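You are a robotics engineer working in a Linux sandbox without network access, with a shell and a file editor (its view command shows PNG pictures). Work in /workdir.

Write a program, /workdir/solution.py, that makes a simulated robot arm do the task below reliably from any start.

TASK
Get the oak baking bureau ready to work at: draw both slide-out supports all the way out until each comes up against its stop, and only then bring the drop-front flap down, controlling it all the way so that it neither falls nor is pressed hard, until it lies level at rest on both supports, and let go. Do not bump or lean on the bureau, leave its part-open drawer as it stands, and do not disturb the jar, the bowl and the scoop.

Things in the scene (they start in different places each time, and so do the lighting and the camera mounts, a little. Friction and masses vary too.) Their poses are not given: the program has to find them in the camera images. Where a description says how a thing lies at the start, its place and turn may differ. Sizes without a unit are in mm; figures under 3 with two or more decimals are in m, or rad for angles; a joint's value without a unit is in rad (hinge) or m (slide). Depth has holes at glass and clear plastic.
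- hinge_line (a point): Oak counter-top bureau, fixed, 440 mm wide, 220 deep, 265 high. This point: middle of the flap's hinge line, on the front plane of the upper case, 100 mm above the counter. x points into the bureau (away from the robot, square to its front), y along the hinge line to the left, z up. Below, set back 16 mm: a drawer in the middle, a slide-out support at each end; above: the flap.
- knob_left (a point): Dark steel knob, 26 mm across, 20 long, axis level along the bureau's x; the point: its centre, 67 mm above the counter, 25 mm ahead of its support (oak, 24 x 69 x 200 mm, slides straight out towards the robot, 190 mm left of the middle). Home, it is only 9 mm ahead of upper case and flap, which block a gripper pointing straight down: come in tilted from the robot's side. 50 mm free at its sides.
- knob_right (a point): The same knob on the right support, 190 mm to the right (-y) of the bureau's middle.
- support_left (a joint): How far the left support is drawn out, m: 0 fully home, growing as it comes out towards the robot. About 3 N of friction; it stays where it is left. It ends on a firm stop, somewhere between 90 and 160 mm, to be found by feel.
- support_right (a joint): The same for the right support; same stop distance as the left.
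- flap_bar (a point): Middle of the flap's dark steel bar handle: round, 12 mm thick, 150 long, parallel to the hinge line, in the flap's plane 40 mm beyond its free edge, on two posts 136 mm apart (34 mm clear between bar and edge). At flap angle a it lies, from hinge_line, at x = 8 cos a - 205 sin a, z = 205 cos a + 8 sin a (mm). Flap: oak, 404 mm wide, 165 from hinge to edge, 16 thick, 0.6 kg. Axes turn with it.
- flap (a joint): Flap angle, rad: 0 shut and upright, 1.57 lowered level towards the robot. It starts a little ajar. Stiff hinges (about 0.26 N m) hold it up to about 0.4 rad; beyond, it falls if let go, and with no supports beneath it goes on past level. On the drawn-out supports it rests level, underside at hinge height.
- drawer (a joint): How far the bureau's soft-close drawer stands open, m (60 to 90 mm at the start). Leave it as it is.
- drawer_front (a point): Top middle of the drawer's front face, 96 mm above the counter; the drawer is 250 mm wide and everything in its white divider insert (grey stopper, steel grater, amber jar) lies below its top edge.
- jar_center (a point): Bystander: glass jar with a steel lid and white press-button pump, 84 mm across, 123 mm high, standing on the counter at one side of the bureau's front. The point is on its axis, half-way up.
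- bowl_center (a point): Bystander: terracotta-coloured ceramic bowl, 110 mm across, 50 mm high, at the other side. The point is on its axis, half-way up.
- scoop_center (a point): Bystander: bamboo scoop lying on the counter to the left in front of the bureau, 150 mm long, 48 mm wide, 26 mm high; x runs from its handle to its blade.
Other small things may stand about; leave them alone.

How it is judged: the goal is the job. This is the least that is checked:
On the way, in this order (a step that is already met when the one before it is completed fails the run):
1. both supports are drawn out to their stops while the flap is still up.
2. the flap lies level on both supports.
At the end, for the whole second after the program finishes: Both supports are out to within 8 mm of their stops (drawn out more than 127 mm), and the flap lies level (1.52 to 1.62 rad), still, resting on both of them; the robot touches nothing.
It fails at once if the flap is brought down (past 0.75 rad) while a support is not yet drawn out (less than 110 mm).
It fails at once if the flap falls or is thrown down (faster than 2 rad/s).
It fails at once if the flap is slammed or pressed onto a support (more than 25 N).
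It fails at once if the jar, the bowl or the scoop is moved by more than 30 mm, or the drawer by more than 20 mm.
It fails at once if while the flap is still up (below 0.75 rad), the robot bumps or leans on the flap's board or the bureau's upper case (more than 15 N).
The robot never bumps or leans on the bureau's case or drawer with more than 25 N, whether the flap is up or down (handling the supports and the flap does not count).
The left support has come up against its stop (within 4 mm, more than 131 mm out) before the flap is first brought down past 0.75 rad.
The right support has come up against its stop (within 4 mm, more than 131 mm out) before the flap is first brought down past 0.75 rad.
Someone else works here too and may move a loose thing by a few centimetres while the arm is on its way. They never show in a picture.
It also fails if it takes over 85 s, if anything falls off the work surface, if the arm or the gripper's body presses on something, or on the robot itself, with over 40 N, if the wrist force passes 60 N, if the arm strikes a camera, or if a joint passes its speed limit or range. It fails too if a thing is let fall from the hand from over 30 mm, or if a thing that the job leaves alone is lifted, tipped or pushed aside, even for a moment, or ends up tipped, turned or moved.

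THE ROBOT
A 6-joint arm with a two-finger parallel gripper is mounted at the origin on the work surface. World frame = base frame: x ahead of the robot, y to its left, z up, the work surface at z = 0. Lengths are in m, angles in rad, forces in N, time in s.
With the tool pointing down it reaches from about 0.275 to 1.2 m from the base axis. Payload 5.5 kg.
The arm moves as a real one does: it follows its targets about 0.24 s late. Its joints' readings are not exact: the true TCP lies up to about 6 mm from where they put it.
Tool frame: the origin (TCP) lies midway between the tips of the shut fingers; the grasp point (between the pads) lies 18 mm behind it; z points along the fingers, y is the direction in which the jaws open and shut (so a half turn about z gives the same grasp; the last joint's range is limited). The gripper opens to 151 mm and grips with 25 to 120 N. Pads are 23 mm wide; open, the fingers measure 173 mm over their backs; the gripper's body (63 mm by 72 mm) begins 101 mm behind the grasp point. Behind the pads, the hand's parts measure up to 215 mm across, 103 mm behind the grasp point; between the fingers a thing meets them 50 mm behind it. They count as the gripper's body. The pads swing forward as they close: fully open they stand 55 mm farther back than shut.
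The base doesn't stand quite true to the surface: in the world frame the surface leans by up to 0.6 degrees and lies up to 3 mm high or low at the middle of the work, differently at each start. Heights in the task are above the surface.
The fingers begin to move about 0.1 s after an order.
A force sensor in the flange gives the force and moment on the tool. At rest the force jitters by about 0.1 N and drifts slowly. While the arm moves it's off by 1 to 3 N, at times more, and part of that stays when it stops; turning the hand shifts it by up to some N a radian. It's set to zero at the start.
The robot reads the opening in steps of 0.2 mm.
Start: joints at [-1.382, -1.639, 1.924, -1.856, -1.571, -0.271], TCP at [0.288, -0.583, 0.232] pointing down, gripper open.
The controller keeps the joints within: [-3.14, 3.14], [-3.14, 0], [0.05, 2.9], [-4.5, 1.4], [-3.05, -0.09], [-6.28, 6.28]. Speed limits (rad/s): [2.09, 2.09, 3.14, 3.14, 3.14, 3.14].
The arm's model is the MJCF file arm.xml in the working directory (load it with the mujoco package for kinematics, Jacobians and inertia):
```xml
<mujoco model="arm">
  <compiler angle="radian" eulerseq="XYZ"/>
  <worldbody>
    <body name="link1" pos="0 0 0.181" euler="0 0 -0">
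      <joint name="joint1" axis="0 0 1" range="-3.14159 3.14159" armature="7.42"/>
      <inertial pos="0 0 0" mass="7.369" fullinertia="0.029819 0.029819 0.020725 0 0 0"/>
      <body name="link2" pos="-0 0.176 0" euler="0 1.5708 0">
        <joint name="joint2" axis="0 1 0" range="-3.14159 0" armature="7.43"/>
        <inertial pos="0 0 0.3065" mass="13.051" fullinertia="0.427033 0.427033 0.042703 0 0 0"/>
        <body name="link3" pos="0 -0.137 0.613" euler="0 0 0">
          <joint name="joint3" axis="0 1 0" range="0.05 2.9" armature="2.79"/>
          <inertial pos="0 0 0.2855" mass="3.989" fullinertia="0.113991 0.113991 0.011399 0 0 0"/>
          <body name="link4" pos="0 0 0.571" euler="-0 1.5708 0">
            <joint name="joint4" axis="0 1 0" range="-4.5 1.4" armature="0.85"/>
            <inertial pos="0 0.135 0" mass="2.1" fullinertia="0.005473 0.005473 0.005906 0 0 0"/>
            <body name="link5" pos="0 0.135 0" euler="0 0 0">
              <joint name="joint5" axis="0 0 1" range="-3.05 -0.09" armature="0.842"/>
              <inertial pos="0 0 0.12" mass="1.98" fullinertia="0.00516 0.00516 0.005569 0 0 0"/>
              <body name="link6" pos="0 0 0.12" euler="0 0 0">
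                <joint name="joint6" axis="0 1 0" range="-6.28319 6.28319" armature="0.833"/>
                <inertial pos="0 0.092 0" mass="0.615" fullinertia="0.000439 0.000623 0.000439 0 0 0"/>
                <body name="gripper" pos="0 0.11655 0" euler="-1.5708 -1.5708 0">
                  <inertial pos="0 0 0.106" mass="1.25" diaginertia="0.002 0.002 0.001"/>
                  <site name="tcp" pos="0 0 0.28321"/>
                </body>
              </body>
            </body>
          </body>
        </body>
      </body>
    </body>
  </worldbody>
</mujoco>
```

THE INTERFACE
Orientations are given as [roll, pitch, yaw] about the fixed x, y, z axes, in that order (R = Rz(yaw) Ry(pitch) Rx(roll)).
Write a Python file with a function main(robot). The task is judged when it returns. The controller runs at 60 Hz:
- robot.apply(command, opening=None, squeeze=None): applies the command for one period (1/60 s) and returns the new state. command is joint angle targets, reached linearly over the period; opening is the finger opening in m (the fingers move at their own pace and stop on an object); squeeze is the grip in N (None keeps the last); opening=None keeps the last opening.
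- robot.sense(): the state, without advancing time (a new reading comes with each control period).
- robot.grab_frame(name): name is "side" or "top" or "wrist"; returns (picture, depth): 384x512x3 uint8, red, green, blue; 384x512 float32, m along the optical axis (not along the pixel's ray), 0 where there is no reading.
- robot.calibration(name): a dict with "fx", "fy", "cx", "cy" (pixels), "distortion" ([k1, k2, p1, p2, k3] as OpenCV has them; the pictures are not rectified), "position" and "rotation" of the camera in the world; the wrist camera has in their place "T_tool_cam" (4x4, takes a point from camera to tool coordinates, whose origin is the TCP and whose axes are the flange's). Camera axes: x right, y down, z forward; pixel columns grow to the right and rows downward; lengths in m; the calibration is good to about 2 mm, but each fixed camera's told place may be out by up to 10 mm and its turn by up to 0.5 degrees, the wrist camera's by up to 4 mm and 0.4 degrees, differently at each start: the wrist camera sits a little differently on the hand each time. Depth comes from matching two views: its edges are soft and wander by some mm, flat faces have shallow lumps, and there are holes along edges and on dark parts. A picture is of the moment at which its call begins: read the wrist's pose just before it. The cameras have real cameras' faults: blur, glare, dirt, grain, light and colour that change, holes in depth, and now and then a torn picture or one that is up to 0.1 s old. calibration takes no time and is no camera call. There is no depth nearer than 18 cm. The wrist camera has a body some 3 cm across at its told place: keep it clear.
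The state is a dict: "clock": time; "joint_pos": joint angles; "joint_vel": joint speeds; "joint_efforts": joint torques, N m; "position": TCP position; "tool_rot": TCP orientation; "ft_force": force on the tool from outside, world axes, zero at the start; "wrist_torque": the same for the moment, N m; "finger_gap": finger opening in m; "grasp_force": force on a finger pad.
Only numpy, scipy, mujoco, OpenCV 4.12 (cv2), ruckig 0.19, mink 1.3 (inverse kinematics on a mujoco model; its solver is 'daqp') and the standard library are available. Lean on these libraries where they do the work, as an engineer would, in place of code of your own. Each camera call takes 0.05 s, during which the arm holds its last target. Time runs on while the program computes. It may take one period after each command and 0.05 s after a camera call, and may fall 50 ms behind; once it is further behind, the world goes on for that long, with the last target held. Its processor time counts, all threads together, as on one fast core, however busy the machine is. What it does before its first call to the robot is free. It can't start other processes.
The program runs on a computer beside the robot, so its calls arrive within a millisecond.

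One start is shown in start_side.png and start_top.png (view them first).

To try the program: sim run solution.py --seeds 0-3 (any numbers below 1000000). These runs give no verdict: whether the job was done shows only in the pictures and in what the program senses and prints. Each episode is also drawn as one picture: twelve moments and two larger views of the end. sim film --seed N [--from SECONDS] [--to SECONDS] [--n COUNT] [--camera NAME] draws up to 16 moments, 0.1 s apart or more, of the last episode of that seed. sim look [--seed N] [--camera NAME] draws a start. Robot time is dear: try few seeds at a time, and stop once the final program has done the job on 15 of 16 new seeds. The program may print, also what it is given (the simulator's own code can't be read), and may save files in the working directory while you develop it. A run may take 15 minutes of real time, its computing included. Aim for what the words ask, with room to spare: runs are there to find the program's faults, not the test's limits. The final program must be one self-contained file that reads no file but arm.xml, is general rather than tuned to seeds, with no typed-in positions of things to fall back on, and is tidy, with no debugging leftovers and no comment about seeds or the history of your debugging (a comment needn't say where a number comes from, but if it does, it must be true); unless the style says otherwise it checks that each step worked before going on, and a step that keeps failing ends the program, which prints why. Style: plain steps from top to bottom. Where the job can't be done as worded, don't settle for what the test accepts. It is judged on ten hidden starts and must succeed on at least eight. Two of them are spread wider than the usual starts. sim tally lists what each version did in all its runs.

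View /workdir/start_side.png

View /workdir/start_top.png

```bash
cd /workdir; ls -la; sim --help; nproc; python -V
```

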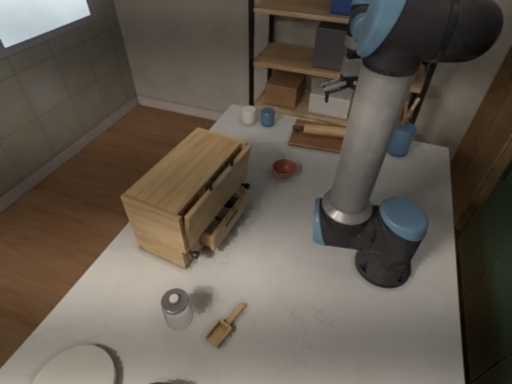

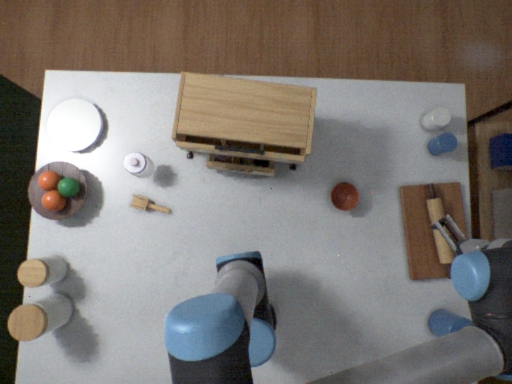

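```text
total 480
drwxr-xr-x  3 agent agent   4096 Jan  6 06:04 .
drwxr-xr-x 23 root  root    4096 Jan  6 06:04 ..
-rw-r--r--  1 agent agent   1917 Jan  1  1970 arm.xml
drwxr-xr-x  2 agent agent   4096 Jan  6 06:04 pics
-rw-r--r--  1 agent agent 194786 Jan  1  1970 start_side.png
-rw-r--r--  1 agent agent 278095 Jan  1  1970 start_top.png
usage: sim [-h] {run,look,film,tally} ...

positional arguments:
  {run,look,film,tally}

options:
  -h, --help            show this help message and exit
4
Python 3.13.15
```

```bash
cd /workdir; for c in run look film tally; do sim $c --help; done; ls pics; python -c "import matplotlib; print(matplotlib.__version__)"; pip list 2>/dev/null
```

```text
usage: sim run [-h] [--seeds SEEDS] [--film] program

positional arguments:
  program

options:
  -h, --help     show this help message and exit
  --seeds SEEDS
  --film
usage: sim look [-h] [--seed SEED] [--camera CAMERA]

options:
  -h, --help       show this help message and exit
  --seed SEED
  --camera CAMERA
usage: sim film [-h] [--seed SEED] [--from START] [--to STOP] [--n N]
                [--camera CAMERA]

options:
  -h, --help       show this help message and exit
  --seed SEED
  --from START
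  --to STOP
  --n N
  --camera CAMERA
usage: sim tally [-h] [program]

positional arguments:
  program

options:
  -h, --help  show this help message and exit
Traceback (most recent call last):
  File "<string>", line 1, in <module>
    import matplotlib; print(matplotlib.__version__)
    ^^^^^^^^^^^^^^^^^
ModuleNotFoundError: No module named 'matplotlib'
```

```bash
cd /workdir; mkdir -p dev; cat > dev/cap.py <<'E'
import numpy as np, pickle, time
def main(robot):
    s=robot.sense()
    out={'s':s}
    for n in ('side','top','wrist'):
        out[n]=(robot.grab_frame(n),robot.calibration(n))
        print(n,out[n][1])
    print(s)
    import os
    i=0
    while os.path.exists(f'/workdir/dev/cap{i}.pkl'): i+=1
    pickle.dump(out,open(f'/workdir/dev/cap{i}.pkl','wb'))
E
time sim run dev/cap.py --seeds 0; ls dev pics; for s in 1 2 3; do sim look --seed $s; done
```

```text
seed 0: ran (1.45 s)
  peaks (forces smoothed over 0.04 s; joint_speed as a share of its limit): {'wrist_N': 0.03, 'joint_speed': 0.0}
  printed:
    side {'fx': 341.26933333333335, 'fy': 341.26933333333335, 'cx': 255.5, 'cy': 191.5, 'distortion': array([-0.05,  0.06,  0.  ,  0.  ,  0.  ]), 'position': array([0.18153322, 0.80016555, 0.99067381]), 'rotation': array([-2.32620824, -0.01489089, -2.76889459])}
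    top {'fx': 347.024, 'fy': 346.624, 'cx': 255.06, 'cy': 190.60399999999998, 'distortion': array([-0.05472,  0.0615 ,  0.0004 ,  0.00075, -0.02051]), 'position': array([ 0.35313619, -0.00195634,  1.33241499]), 'rotation': array([-3.02796605,  0.00388667, -1.58097721])}
    wrist {'fx': 266.9866666666667, 'fy': 270.7733333333333, 'cx': 255.5, 'cy': 191.5, 'distortion': array([-0.0428, -0.001 ,  0.    ,  0.    ,  0.    ]), 'T_tool_cam': array([[-1.20145365e-03, -9.32415475e-01, -3.61386135e-01,
             9.86076384e-02],
           [ 9.99998434e-01, -1.58990655e-03,  7.77566360e-04,
            -2.47842873e-02],
           [-1.29958509e-03, -3.61384635e-01,  9.32415925e-01,
            -2.22781949e-01],
           [ 0.00000000e+00,  0.00000000e+00,  0.00000000e+00,
             1.00000000e+00]])}
    {'clock': 0.0, 'joint_pos': array([-1.38200166, -1.63870082,  1.92420323, -1.85629932, -1.57079976,
           -0.27100471]), 'joint_vel': array([ 0.00032041, -0.00034629, -0.00036477, -0.0006819 , -0.00052967,
            0.0001843 ]), 'joint_efforts': array([-2.02248019e-01, -4.00073217e+01, -4.72228900e+01, -4.53907500e+00,
           -4.71564836e-03,  7.26319348e-03]), 'position': array([ 0.28844645, -0.58250913,  0.23200915]), 'tool_rot': array([ 3.14158919e+00,  3.58926426e-07, -1.11099695e+00]), 'ft_force': array([0., 0., 0.]), 'wrist_torque': array([-4.46164073e-05, -6.27767104e-04,  3.79742850e-04]), 'grasp_force': 0.0, 'finger_gap': 0.150792}
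1 run
dev:
cap.py
cap0.pkl

pics:
picture: /workdir/pics/look_1.png
picture: /workdir/pics/look_2.png
picture: /workdir/pics/look_3.png

real	0m19.944s
user	0m0.055s
sys	0m0.009s
```

View /workdir/pics/look_1.png

View /workdir/pics/look_2.png

View /workdir/pics/look_3.png

```bash
cd /workdir; cat > dev/v.py <<'E'
import pickle,cv2,numpy as np
d=pickle.load(open('dev/cap0.pkl','rb'))
rows=[]
for n in ('side','top','wrist'):
    (im,dp),c=d[n]
    v=dp[dp>0]; lo,hi=np.percentile(v,[2,75])
    dv=cv2.applyColorMap((np.clip((dp-lo)/(hi-lo),0,1)*255).astype(np.uint8),cv2.COLORMAP_TURBO); dv[dp==0]=0
    rows.append(np.hstack([im[...,::-1],dv]))
cv2.imwrite('dev/v.png',np.vstack(rows))
E
python dev/v.py
```

View /workdir/dev/v.png

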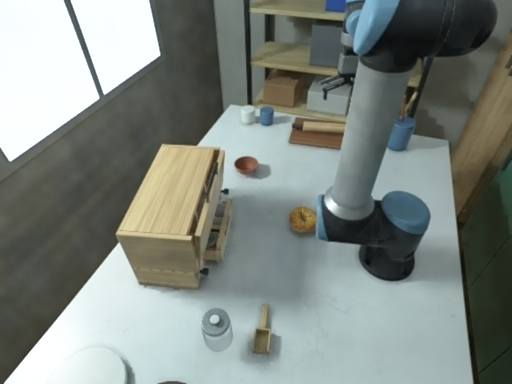

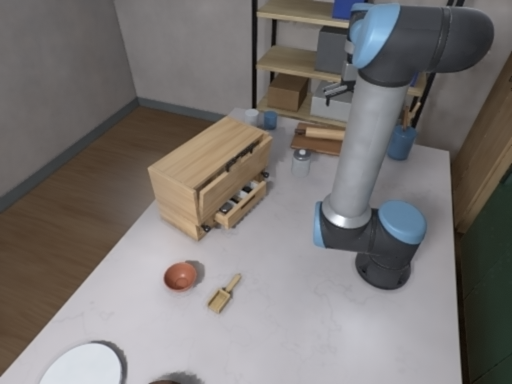

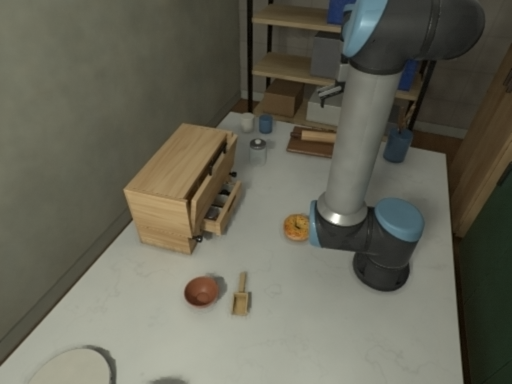

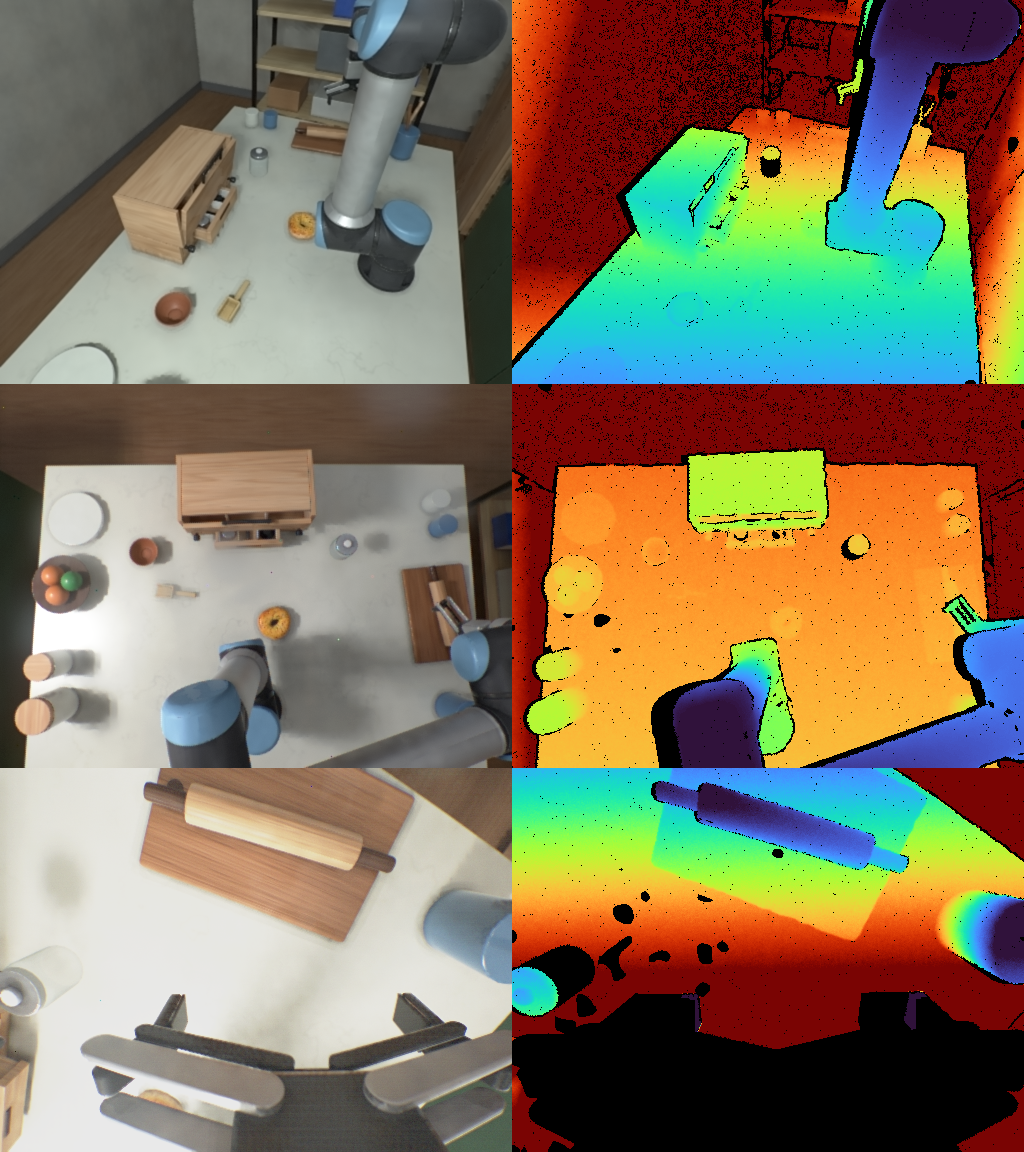

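```bash
cd /workdir; sim run dev/cap.py --seeds 1-6 | grep seed; cat > dev/g.py <<'E'
import pickle,cv2,numpy as np,glob
from scipy.spatial.transform import Rotation as Ro
def cloud(dp,c):
    K=np.array([[c['fx'],0,c['cx']],[0,c['fy'],c['cy']],[0,0,1]])
    u,v=np.meshgrid(np.arange(512.),np.arange(384.))
    n=cv2.undistortPoints(np.stack([u,v],-1).reshape(-1,1,2),K,np.array(c['distortion'])).reshape(384,512,2)
    P=np.dstack([n*dp[...,None],dp])
    return P@Ro.from_euler('xyz',c['rotation']).as_matrix().T+c['position']
ims=[]
for f in sorted(glob.glob('dev/cap*.pkl')):
    d=pickle.load(open(f,'rb'))
    (im,dp),c=d['top']; P=cloud(dp,c)
    m=((abs(P[...,2]-.265)<.015)&(dp>0)&(P[...,0]>.35)).astype(np.uint8)
    m=cv2.morphologyEx(m,cv2.MORPH_OPEN,np.ones((5,5)))
    n,l,st,_=cv2.connectedComponentsWithStats(m); k=1+st[1:,4].argmax()
    p=P[l==k]; r=cv2.minAreaRect(p[:,:2].astype(np.float32)); print(f,np.round(r[0],3),np.round(r[1],3),round(r[2],1),np.median(p[:,2]))
    ims.append(cv2.resize(im[40:260,100:400,::-1],None,fx=1.6,fy=1.6))
while len(ims)%3: ims.append(ims[0]*0)
cv2.imwrite('dev/v.png',np.vstack([np.hstack(ims[i:i+3]) for i in range(0,len(ims),3)]))
E
python dev/g.py
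```

View /workdir/dev/v.png

```text
seed 1: ran (1.59 s, 0.14 s of it while the program computed)
seed 2: ran (1.6 s, 0.15 s of it while the program computed)
seed 3: ran (1.69 s, 0.24 s of it while the program computed)
seed 4: ran (1.62 s, 0.17 s of it while the program computed)
seed 5: ran (1.45 s)
seed 6: ran (1.45 s)
dev/cap0.pkl [0.771 0.03 ] [0.223 0.437] 2.5 0.2685353592751226
dev/cap1.pkl [ 0.762 -0.033] [0.216 0.439] 4.0 0.27062588016751576
dev/cap2.pkl [ 0.711 -0.098] [0.443 0.224] 75.6 0.27172101015002426
dev/cap3.pkl [0.72  0.155] [0.206 0.439] 13.5 0.2616593905466871
dev/cap4.pkl [0.788 0.177] [0.057 0.119] 85.3 0.2542313870374434
dev/cap5.pkl [0.719 0.026] [0.437 0.211] 85.3 0.26033670479514737
dev/cap6.pkl [ 0.775 -0.072] [0.438 0.21 ] 88.8 0.26898266560932504
```

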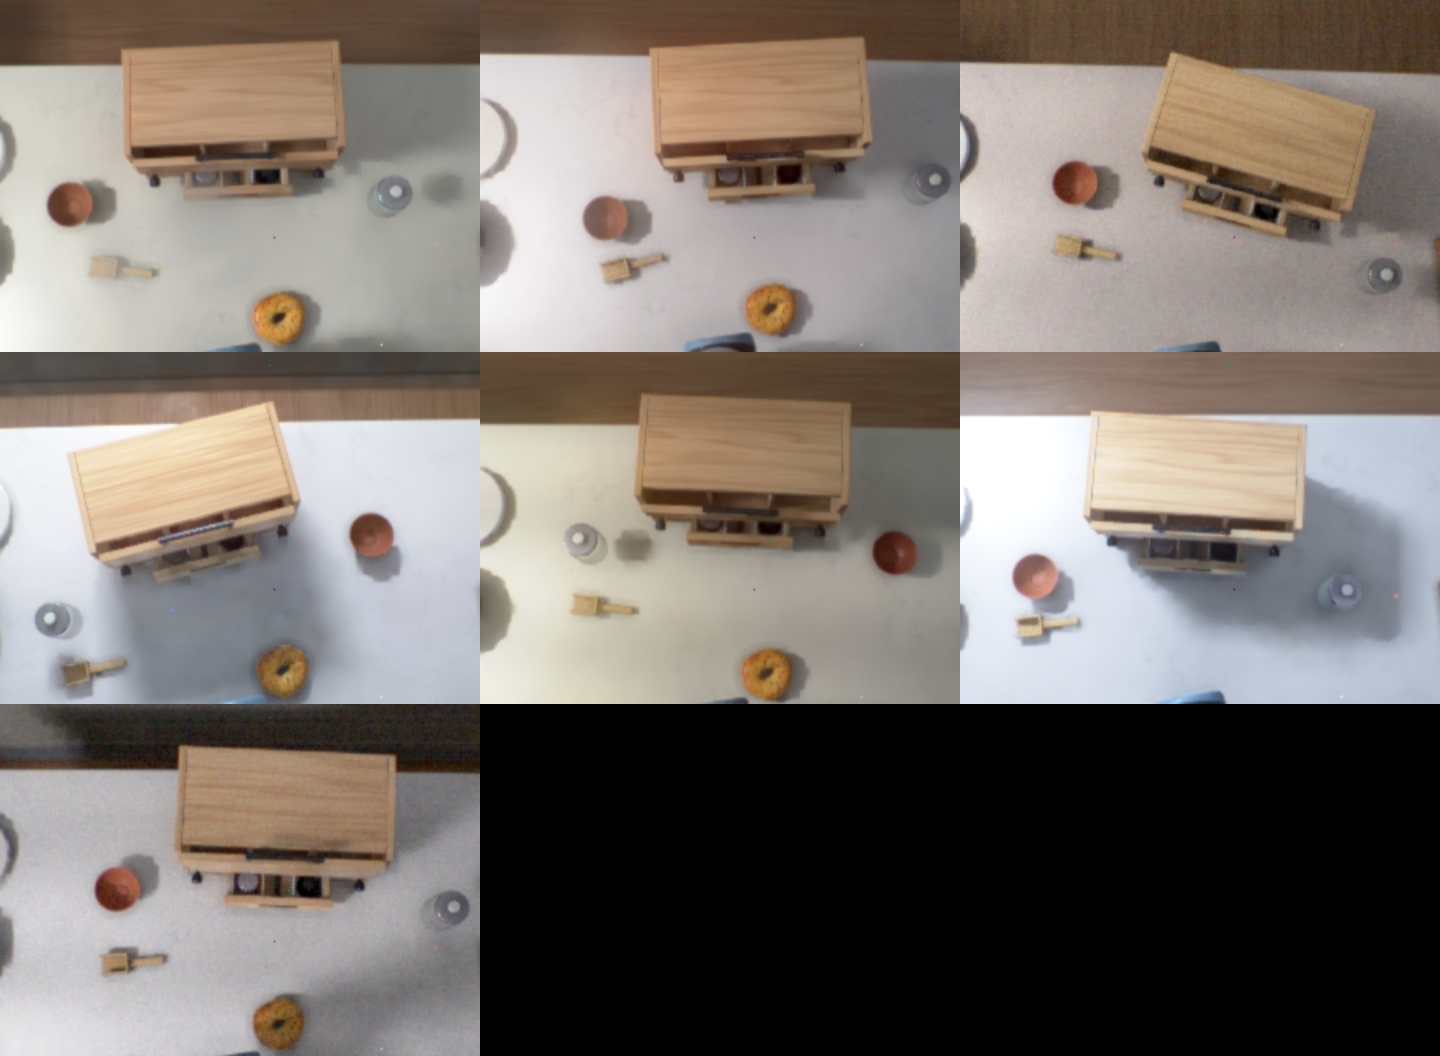

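```bash
cd /workdir; cat > dev/kin.py <<'E'
import numpy as np, mujoco
from scipy.spatial.transform import Rotation as Ro
spec=mujoco.MjSpec.from_file('/workdir/arm.xml')
def cap(b,n,r,p0,p1):
    spec.body(b).add_geom(name=n,type=mujoco.mjtGeom.mjGEOM_CAPSULE,size=[r,0,0],fromto=[*p0,*p1])
cap('link1','base',.085,(0,0,-.18),(0,0,.03))
cap('link2','sh',.08,(0,-.13,0),(0,.03,0))
cap('link2','up',.06,(0,0,0),(0,0,.6))
cap('link3','fore',.045,(0,0,.01),(0,0,.57))
cap('link4','w1',.048,(0,-.03,0),(0,.13,0))
cap('link5','w2',.048,(0,0,-.03),(0,0,.13))
cap('link5','w3',.048,(0,-.01,.12),(0,.1,.12))
cap('gripper','grip',.045,(0,0,0),(0,0,.16))
cap('gripper','cam',.025,(.0986,-.025,.06),(.0986,.025,.06))
m=spec.compile(); d=mujoco.MjData(m)
def fk(q):
    d.qpos[:]=q; mujoco.mj_kinematics(m,d); mujoco.mj_comPos(m,d)
    return d.site_xpos[0].copy(), d.site_xmat[0].reshape(3,3).copy()
def ik(p,R,q):
    q=np.array(q,float); J=np.zeros((6,6))
    for i in range(200):
        pp,RR=fk(q); e=np.r_[p-pp,Ro.from_matrix(R@RR.T).as_rotvec()]
        if np.linalg.norm(e)<1e-6: return q
        mujoco.mj_jacSite(m,d,J[:3],J[3:],0)
        dq=np.linalg.solve(J.T@J+1e-5*np.eye(6),J.T@e); q+=dq*min(1,.2/abs(dq).max())
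    return None
def clear(q):
    fk(q); o=[]
    for a in ('base','sh','up','fore'):
        for b in ('w1','w2','w3','grip','cam'):
            if a=='fore' and b in('w1','w2'): continue
            o.append((round(mujoco.mj_geomDistance(m,d,m.geom(a).id,m.geom(b).id,1,None),3),a,b))
    return min(o)
if __name__=='__main__':
  np.set_printoptions(precision=2,suppress=True)
  for hx,yaw in ((.56,0),(.60,0),(.60,.15),(.60,-.15)):
    for side in (1,-1):
      for tilt,roll in ((30,0),(35,0),(40,0),(35,15),(40,15)):
        B=Ro.from_euler('z',yaw).as_matrix()
        R=B@(Ro.from_euler('x',-side*roll,degrees=True)*Ro.from_euler('y',180-tilt,degrees=True)).as_matrix()
        p=np.array([hx,0,.1])+B@[-.009-.14,side*.19,-.033]+.012*R[:,2]
        q=ik(p,R,[0,-1.7,2.4,-2.5,-1.57,1.57])
        print(hx,yaw,side,tilt,roll,q,clear(q) if q is not None else '')
E
python dev/kin.py
```

```text
0.56 0 1 30 0 [ 0.07 -2.11  2.8  -2.79 -1.61  3.2 ] (0.05, 'base', 'w1')
0.56 0 1 35 0 [ 0.08 -2.09  2.86 -2.95 -1.62  3.21] (0.015, 'sh', 'w2')
0.56 0 1 40 0 [ 0.09 -2.04  2.92 -3.15 -1.63  3.21] (-0.02, 'sh', 'w2')
0.56 0 1 35 15 [ 0.41 -1.85  2.77 -3.   -2.01  3.35] (0.065, 'sh', 'w2')
0.56 0 1 40 15 [ 0.43 -1.78  2.82 -3.21 -2.04  3.33] (0.033, 'sh', 'w2')
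0.56 0 -1 30 0 [-1.37 -2.28  2.75 -2.16 -1.06  1.81] (0.077, 'base', 'w1')
0.56 0 -1 35 0 [-1.5  -2.37  2.78 -2.04 -0.96  1.66] (0.054, 'base', 'w1')
0.56 0 -1 40 0 [-1.64 -2.46  2.81 -1.86 -0.87  1.48] (0.038, 'base', 'w1')
0.56 0 -1 35 15 [-1.52 -2.12  2.68 -1.91 -0.95  1.63] (0.084, 'fore', 'w3')
0.56 0 -1 40 15 [-1.62 -2.16  2.72 -1.83 -0.89  1.51] (0.077, 'sh', 'cam')
0.6 0 1 30 0 [ 0.06 -1.98  2.76 -2.87 -1.6   3.19] (0.074, 'sh', 'w2')
0.6 0 1 35 0 [ 0.07 -1.95  2.82 -3.04 -1.61  3.2 ] (0.039, 'sh', 'w2')
0.6 0 1 40 0 [ 0.08 -1.89  2.87 -3.25 -1.62  3.2 ] (0.005, 'sh', 'w2')
0.6 0 1 35 15 [ 0.36 -1.77  2.73 -3.06 -1.98  3.31] (0.08, 'fore', 'w3')
0.6 0 1 40 15 [ 0.38 -1.7   2.78 -3.27 -2.01  3.28] (0.057, 'sh', 'w2')
0.6 0 -1 30 0 [-1.21 -2.12  2.72 -2.38 -1.08  1.98] (0.085, 'fore', 'w3')
0.6 0 -1 35 0 [-1.32 -2.18  2.77 -2.34 -0.98  1.88] (0.063, 'base', 'w1')
0.6 0 -1 40 0 [-1.43 -2.25  2.82 -2.25 -0.88  1.75] (0.037, 'base', 'w1')
0.6 0 -1 35 15 [-1.38 -2.02  2.67 -2.09 -0.92  1.8 ] (0.084, 'fore', 'w3')
0.6 0 -1 40 15 [-1.47 -2.05  2.71 -2.05 -0.85  1.7 ] (0.083, 'fore', 'w3')
0.6 0.15 1 30 0 [-0.17 -2.21  2.82 -2.68 -1.41  2.86] (0.035, 'base', 'w1')
0.6 0.15 1 35 0 [-0.22 -2.27  2.89 -2.76 -1.36  2.83] (-0.004, 'base', 'w1')
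0.6 0.15 1 40 0 [-0.29 -2.35  2.96 -2.82 -1.29  2.79] (-0.044, 'base', 'w1')
0.6 0.15 1 35 15 [ 0.19 -1.94  2.85 -3.09 -1.81  3.02] (0.022, 'sh', 'w2')
0.6 0.15 1 40 15 [ 0.17 -1.88  2.91 -3.31 -1.78  2.98] (-0.015, 'sh', 'w2')
0.6 0.15 -1 30 0 [-1.17 -1.95  2.64 -2.41 -1.06  1.86] (0.085, 'fore', 'w3')
0.6 0.15 -1 35 0 [-1.26 -1.97  2.69 -2.4  -0.97  1.77] (0.084, 'fore', 'w3')
0.6 0.15 -1 40 0 [-1.35 -1.99  2.73 -2.37 -0.87  1.67] (0.083, 'fore', 'w3')
0.6 0.15 -1 35 15 [-1.29 -1.83  2.56 -2.12 -0.93  1.72] (0.084, 'fore', 'w3')
0.6 0.15 -1 40 15 [-1.36 -1.84  2.6  -2.11 -0.86  1.64] (0.084, 'fore', 'w3')
0.6 -0.15 1 30 0 [ 0.21 -1.82  2.67 -2.92 -1.75  3.46] (0.086, 'fore', 'w3')
0.6 -0.15 1 35 0 [ 0.24 -1.78  2.72 -3.09 -1.79  3.47] (0.085, 'fore', 'w3')
0.6 -0.15 1 40 0 [ 0.28 -1.71  2.76 -3.28 -1.84  3.48] (0.069, 'sh', 'w2')
0.6 -0.15 1 35 15 [ 0.45 -1.65  2.61 -2.95 -2.09  3.54] (0.075, 'fore', 'w3')
0.6 -0.15 1 40 15 [ 0.48 -1.6   2.66 -3.13 -2.14  3.53] (0.073, 'fore', 'w3')
0.6 -0.15 -1 30 0 [-1.23 -2.33  2.79 -2.3  -1.11  2.12] (0.051, 'base', 'w1')
0.6 -0.15 -1 35 0 [-1.37 -2.47  2.84 -2.18 -1.    1.99] (0.022, 'base', 'w1')
0.6 -0.15 -1 40 0 [-1.54 -2.66  2.87 -1.93 -0.89  1.8 ] (0.003, 'base', 'w1')
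0.6 -0.15 -1 35 15 [-1.49 -2.28  2.75 -1.95 -0.92  1.85] (0.054, 'sh', 'cam')
0.6 -0.15 -1 40 15 [-1.61 -2.38  2.79 -1.82 -0.85  1.72] (0.023, 'sh', 'cam')
```

```bash
cd /workdir; cat > dev/explore.py <<'E'
import numpy as np, pickle, cv2, sys, os
sys.path.insert(0,'/workdir/dev')
from kin import *
from ruckig import Ruckig, InputParameter, Trajectory
def cloud(dp,c):
    K=np.array([[c['fx'],0,c['cx']],[0,c['fy'],c['cy']],[0,0,1]])
    u,v=np.meshgrid(np.arange(512.),np.arange(384.))
    n=cv2.undistortPoints(np.stack([u,v],-1).reshape(-1,1,2),K,np.array(c['distortion'])).reshape(384,512,2)
    P=np.dstack([n*dp[...,None],dp])
    return P@Ro.from_euler('xyz',c['rotation']).as_matrix().T+c['position']
def main(robot):
    log=[]; views={}
    q=robot.sense()['joint_pos'].copy()
    def ap(qq,**k):
        s=robot.apply(qq,**k); log.append((qq.copy(),s)); return s
    def snap(n,cam='wrist'):
        s=robot.sense(); views[n]=(robot.grab_frame(cam),robot.calibration(cam),s)
    def mv(q1,op=None):
        nonlocal q
        i=InputParameter(6); i.current_position=list(q); i.target_position=list(q1)
        i.max_velocity=[1.2,1.2,1.5,1.8,1.8,2.2]; i.max_acceleration=[2.5,2.5,3,4,4,5]; i.max_jerk=[15]*6
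        t=Trajectory(6); Ruckig(6).calculate(i,t)
        for k in range(1,int(t.duration*60)+2): ap(np.array(t.at_time(min(k/60,t.duration))[0]),opening=op)
        q=q1
        for k in range(45): ap(q)
    snap('top','top'); snap('side','side')
    (im,dp),c,_=views['top']; P=cloud(dp,c)
    z0=np.median(P[...,2][(abs(P[...,2])<.03)&(P[...,0]>.4)&(dp>0)])
    mk=((abs(P[...,2]-z0-.265)<.012)&(dp>0)&(P[...,0]>.35)).astype(np.uint8)
    mk=cv2.morphologyEx(mk,cv2.MORPH_OPEN,np.ones((7,7)))
    n,l,st,_=cv2.connectedComponentsWithStats(mk); k=1+st[1:,4].argmax()
    r=cv2.minAreaRect(P[l==k][:,:2].astype(np.float32)); print(r)
    yaw=np.radians((r[2]+45)%90-45); B=Ro.from_euler('z',yaw).as_matrix()
    back=np.percentile(P[l==k]@B[:,0],99.5)
    h=np.array([*r[0],.1]); h+=B[:,0]*(back-.22-h@B[:,0]); print(h,yaw); views['pose']=(h,yaw)
    def rot(t,spin=0): return B@(Ro.from_euler('y',180-t,degrees=True)*Ro.from_euler('z',spin,degrees=True)).as_matrix()
    seed=[-.5,-1.7,2.2,-2.3,-1.57,2.6]
    p,R=fk(q); mv(ik(p+[0,0,.12],R,q),.05)
    mv(ik(h+B@[-.15,-.19,.18],rot(30),seed)); snap('r_high')
    R=rot(40); mv(ik(h+B@[-.009,-.19,-.033]-.07*R[:,2],R,q)); snap('r_pre'); snap('r_pre_side','side')
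    mv(ik(h+B@[-.16,-.19,.12],rot(25),q))
    mv(ik(h+B@[-.16,0,.12],rot(25),q)); snap('mid')
    mv(ik(h+B@[-.16,.19,.12],rot(25),q))
    R=rot(40); mv(ik(h+B@[-.009,.19,-.033]-.07*R[:,2],R,q)); snap('l_pre'); snap('l_pre_side','side'); snap('l_pre_top','top')
    mv(ik(h+B@[-.16,.19,.12],rot(25),q))
    mv(ik(h+B@[-.16,0,.27],rot(0,-90),q),.04); snap('bar_front')
    mv(ik(h+B@[-.04,0,.27],rot(0,-90),q)); snap('bar');snap('bar_side','side')
    q=q+[0.01,0,0,0,0,0]
    for k in range(50): ap(q,opening=0.01)
    i=0
    while os.path.exists(f'/workdir/dev/ex{i}.pkl'): i+=1
    pickle.dump((views,log),open(f'/workdir/dev/ex{i}.pkl','wb'))
E
sim run dev/explore.py --seeds 2
cat > dev/v.py <<'E'
import pickle,cv2,numpy as np,sys
d,log=pickle.load(open(sys.argv[1],'rb'))
rows=[]
for n in sys.argv[2:]:
    (im,dp),c,s=d[n]
    v=dp[dp>0]; lo,hi=np.percentile(v,[1,85])
    dv=cv2.applyColorMap((np.clip((dp-lo)/(hi-lo),0,1)*255).astype(np.uint8),cv2.COLORMAP_TURBO); dv[dp==0]=0
    rows.append(np.vstack([im[...,::-1],dv]))
if len(rows)>3: img=np.vstack([np.hstack(rows[:3]),np.hstack(rows[3:])])
else: img=np.hstack(rows)
cv2.imwrite('dev/v.png',img)
E
python dev/v.py dev/ex0.pkl r_high r_pre mid l_pre bar_front bar
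```

View /workdir/dev/v.png

```text
seed 2: ran (22.83 s, 0.13 s of it while the program computed)
  peaks (forces smoothed over 0.04 s; joint_speed as a share of its limit): {'wrist_N': 1.64, 'joint_speed': 0.69}
  printed:
    ((0.7167248129844666, -0.09715910255908966), (0.43755125999450684, 0.20414035022258759), 75.6126708984375)
    [ 0.59652413 -0.06632515  0.1       ] -0.25110626339026326
seed 2 drawn, picture: /workdir/pics/film_8_2.png
1 run
```

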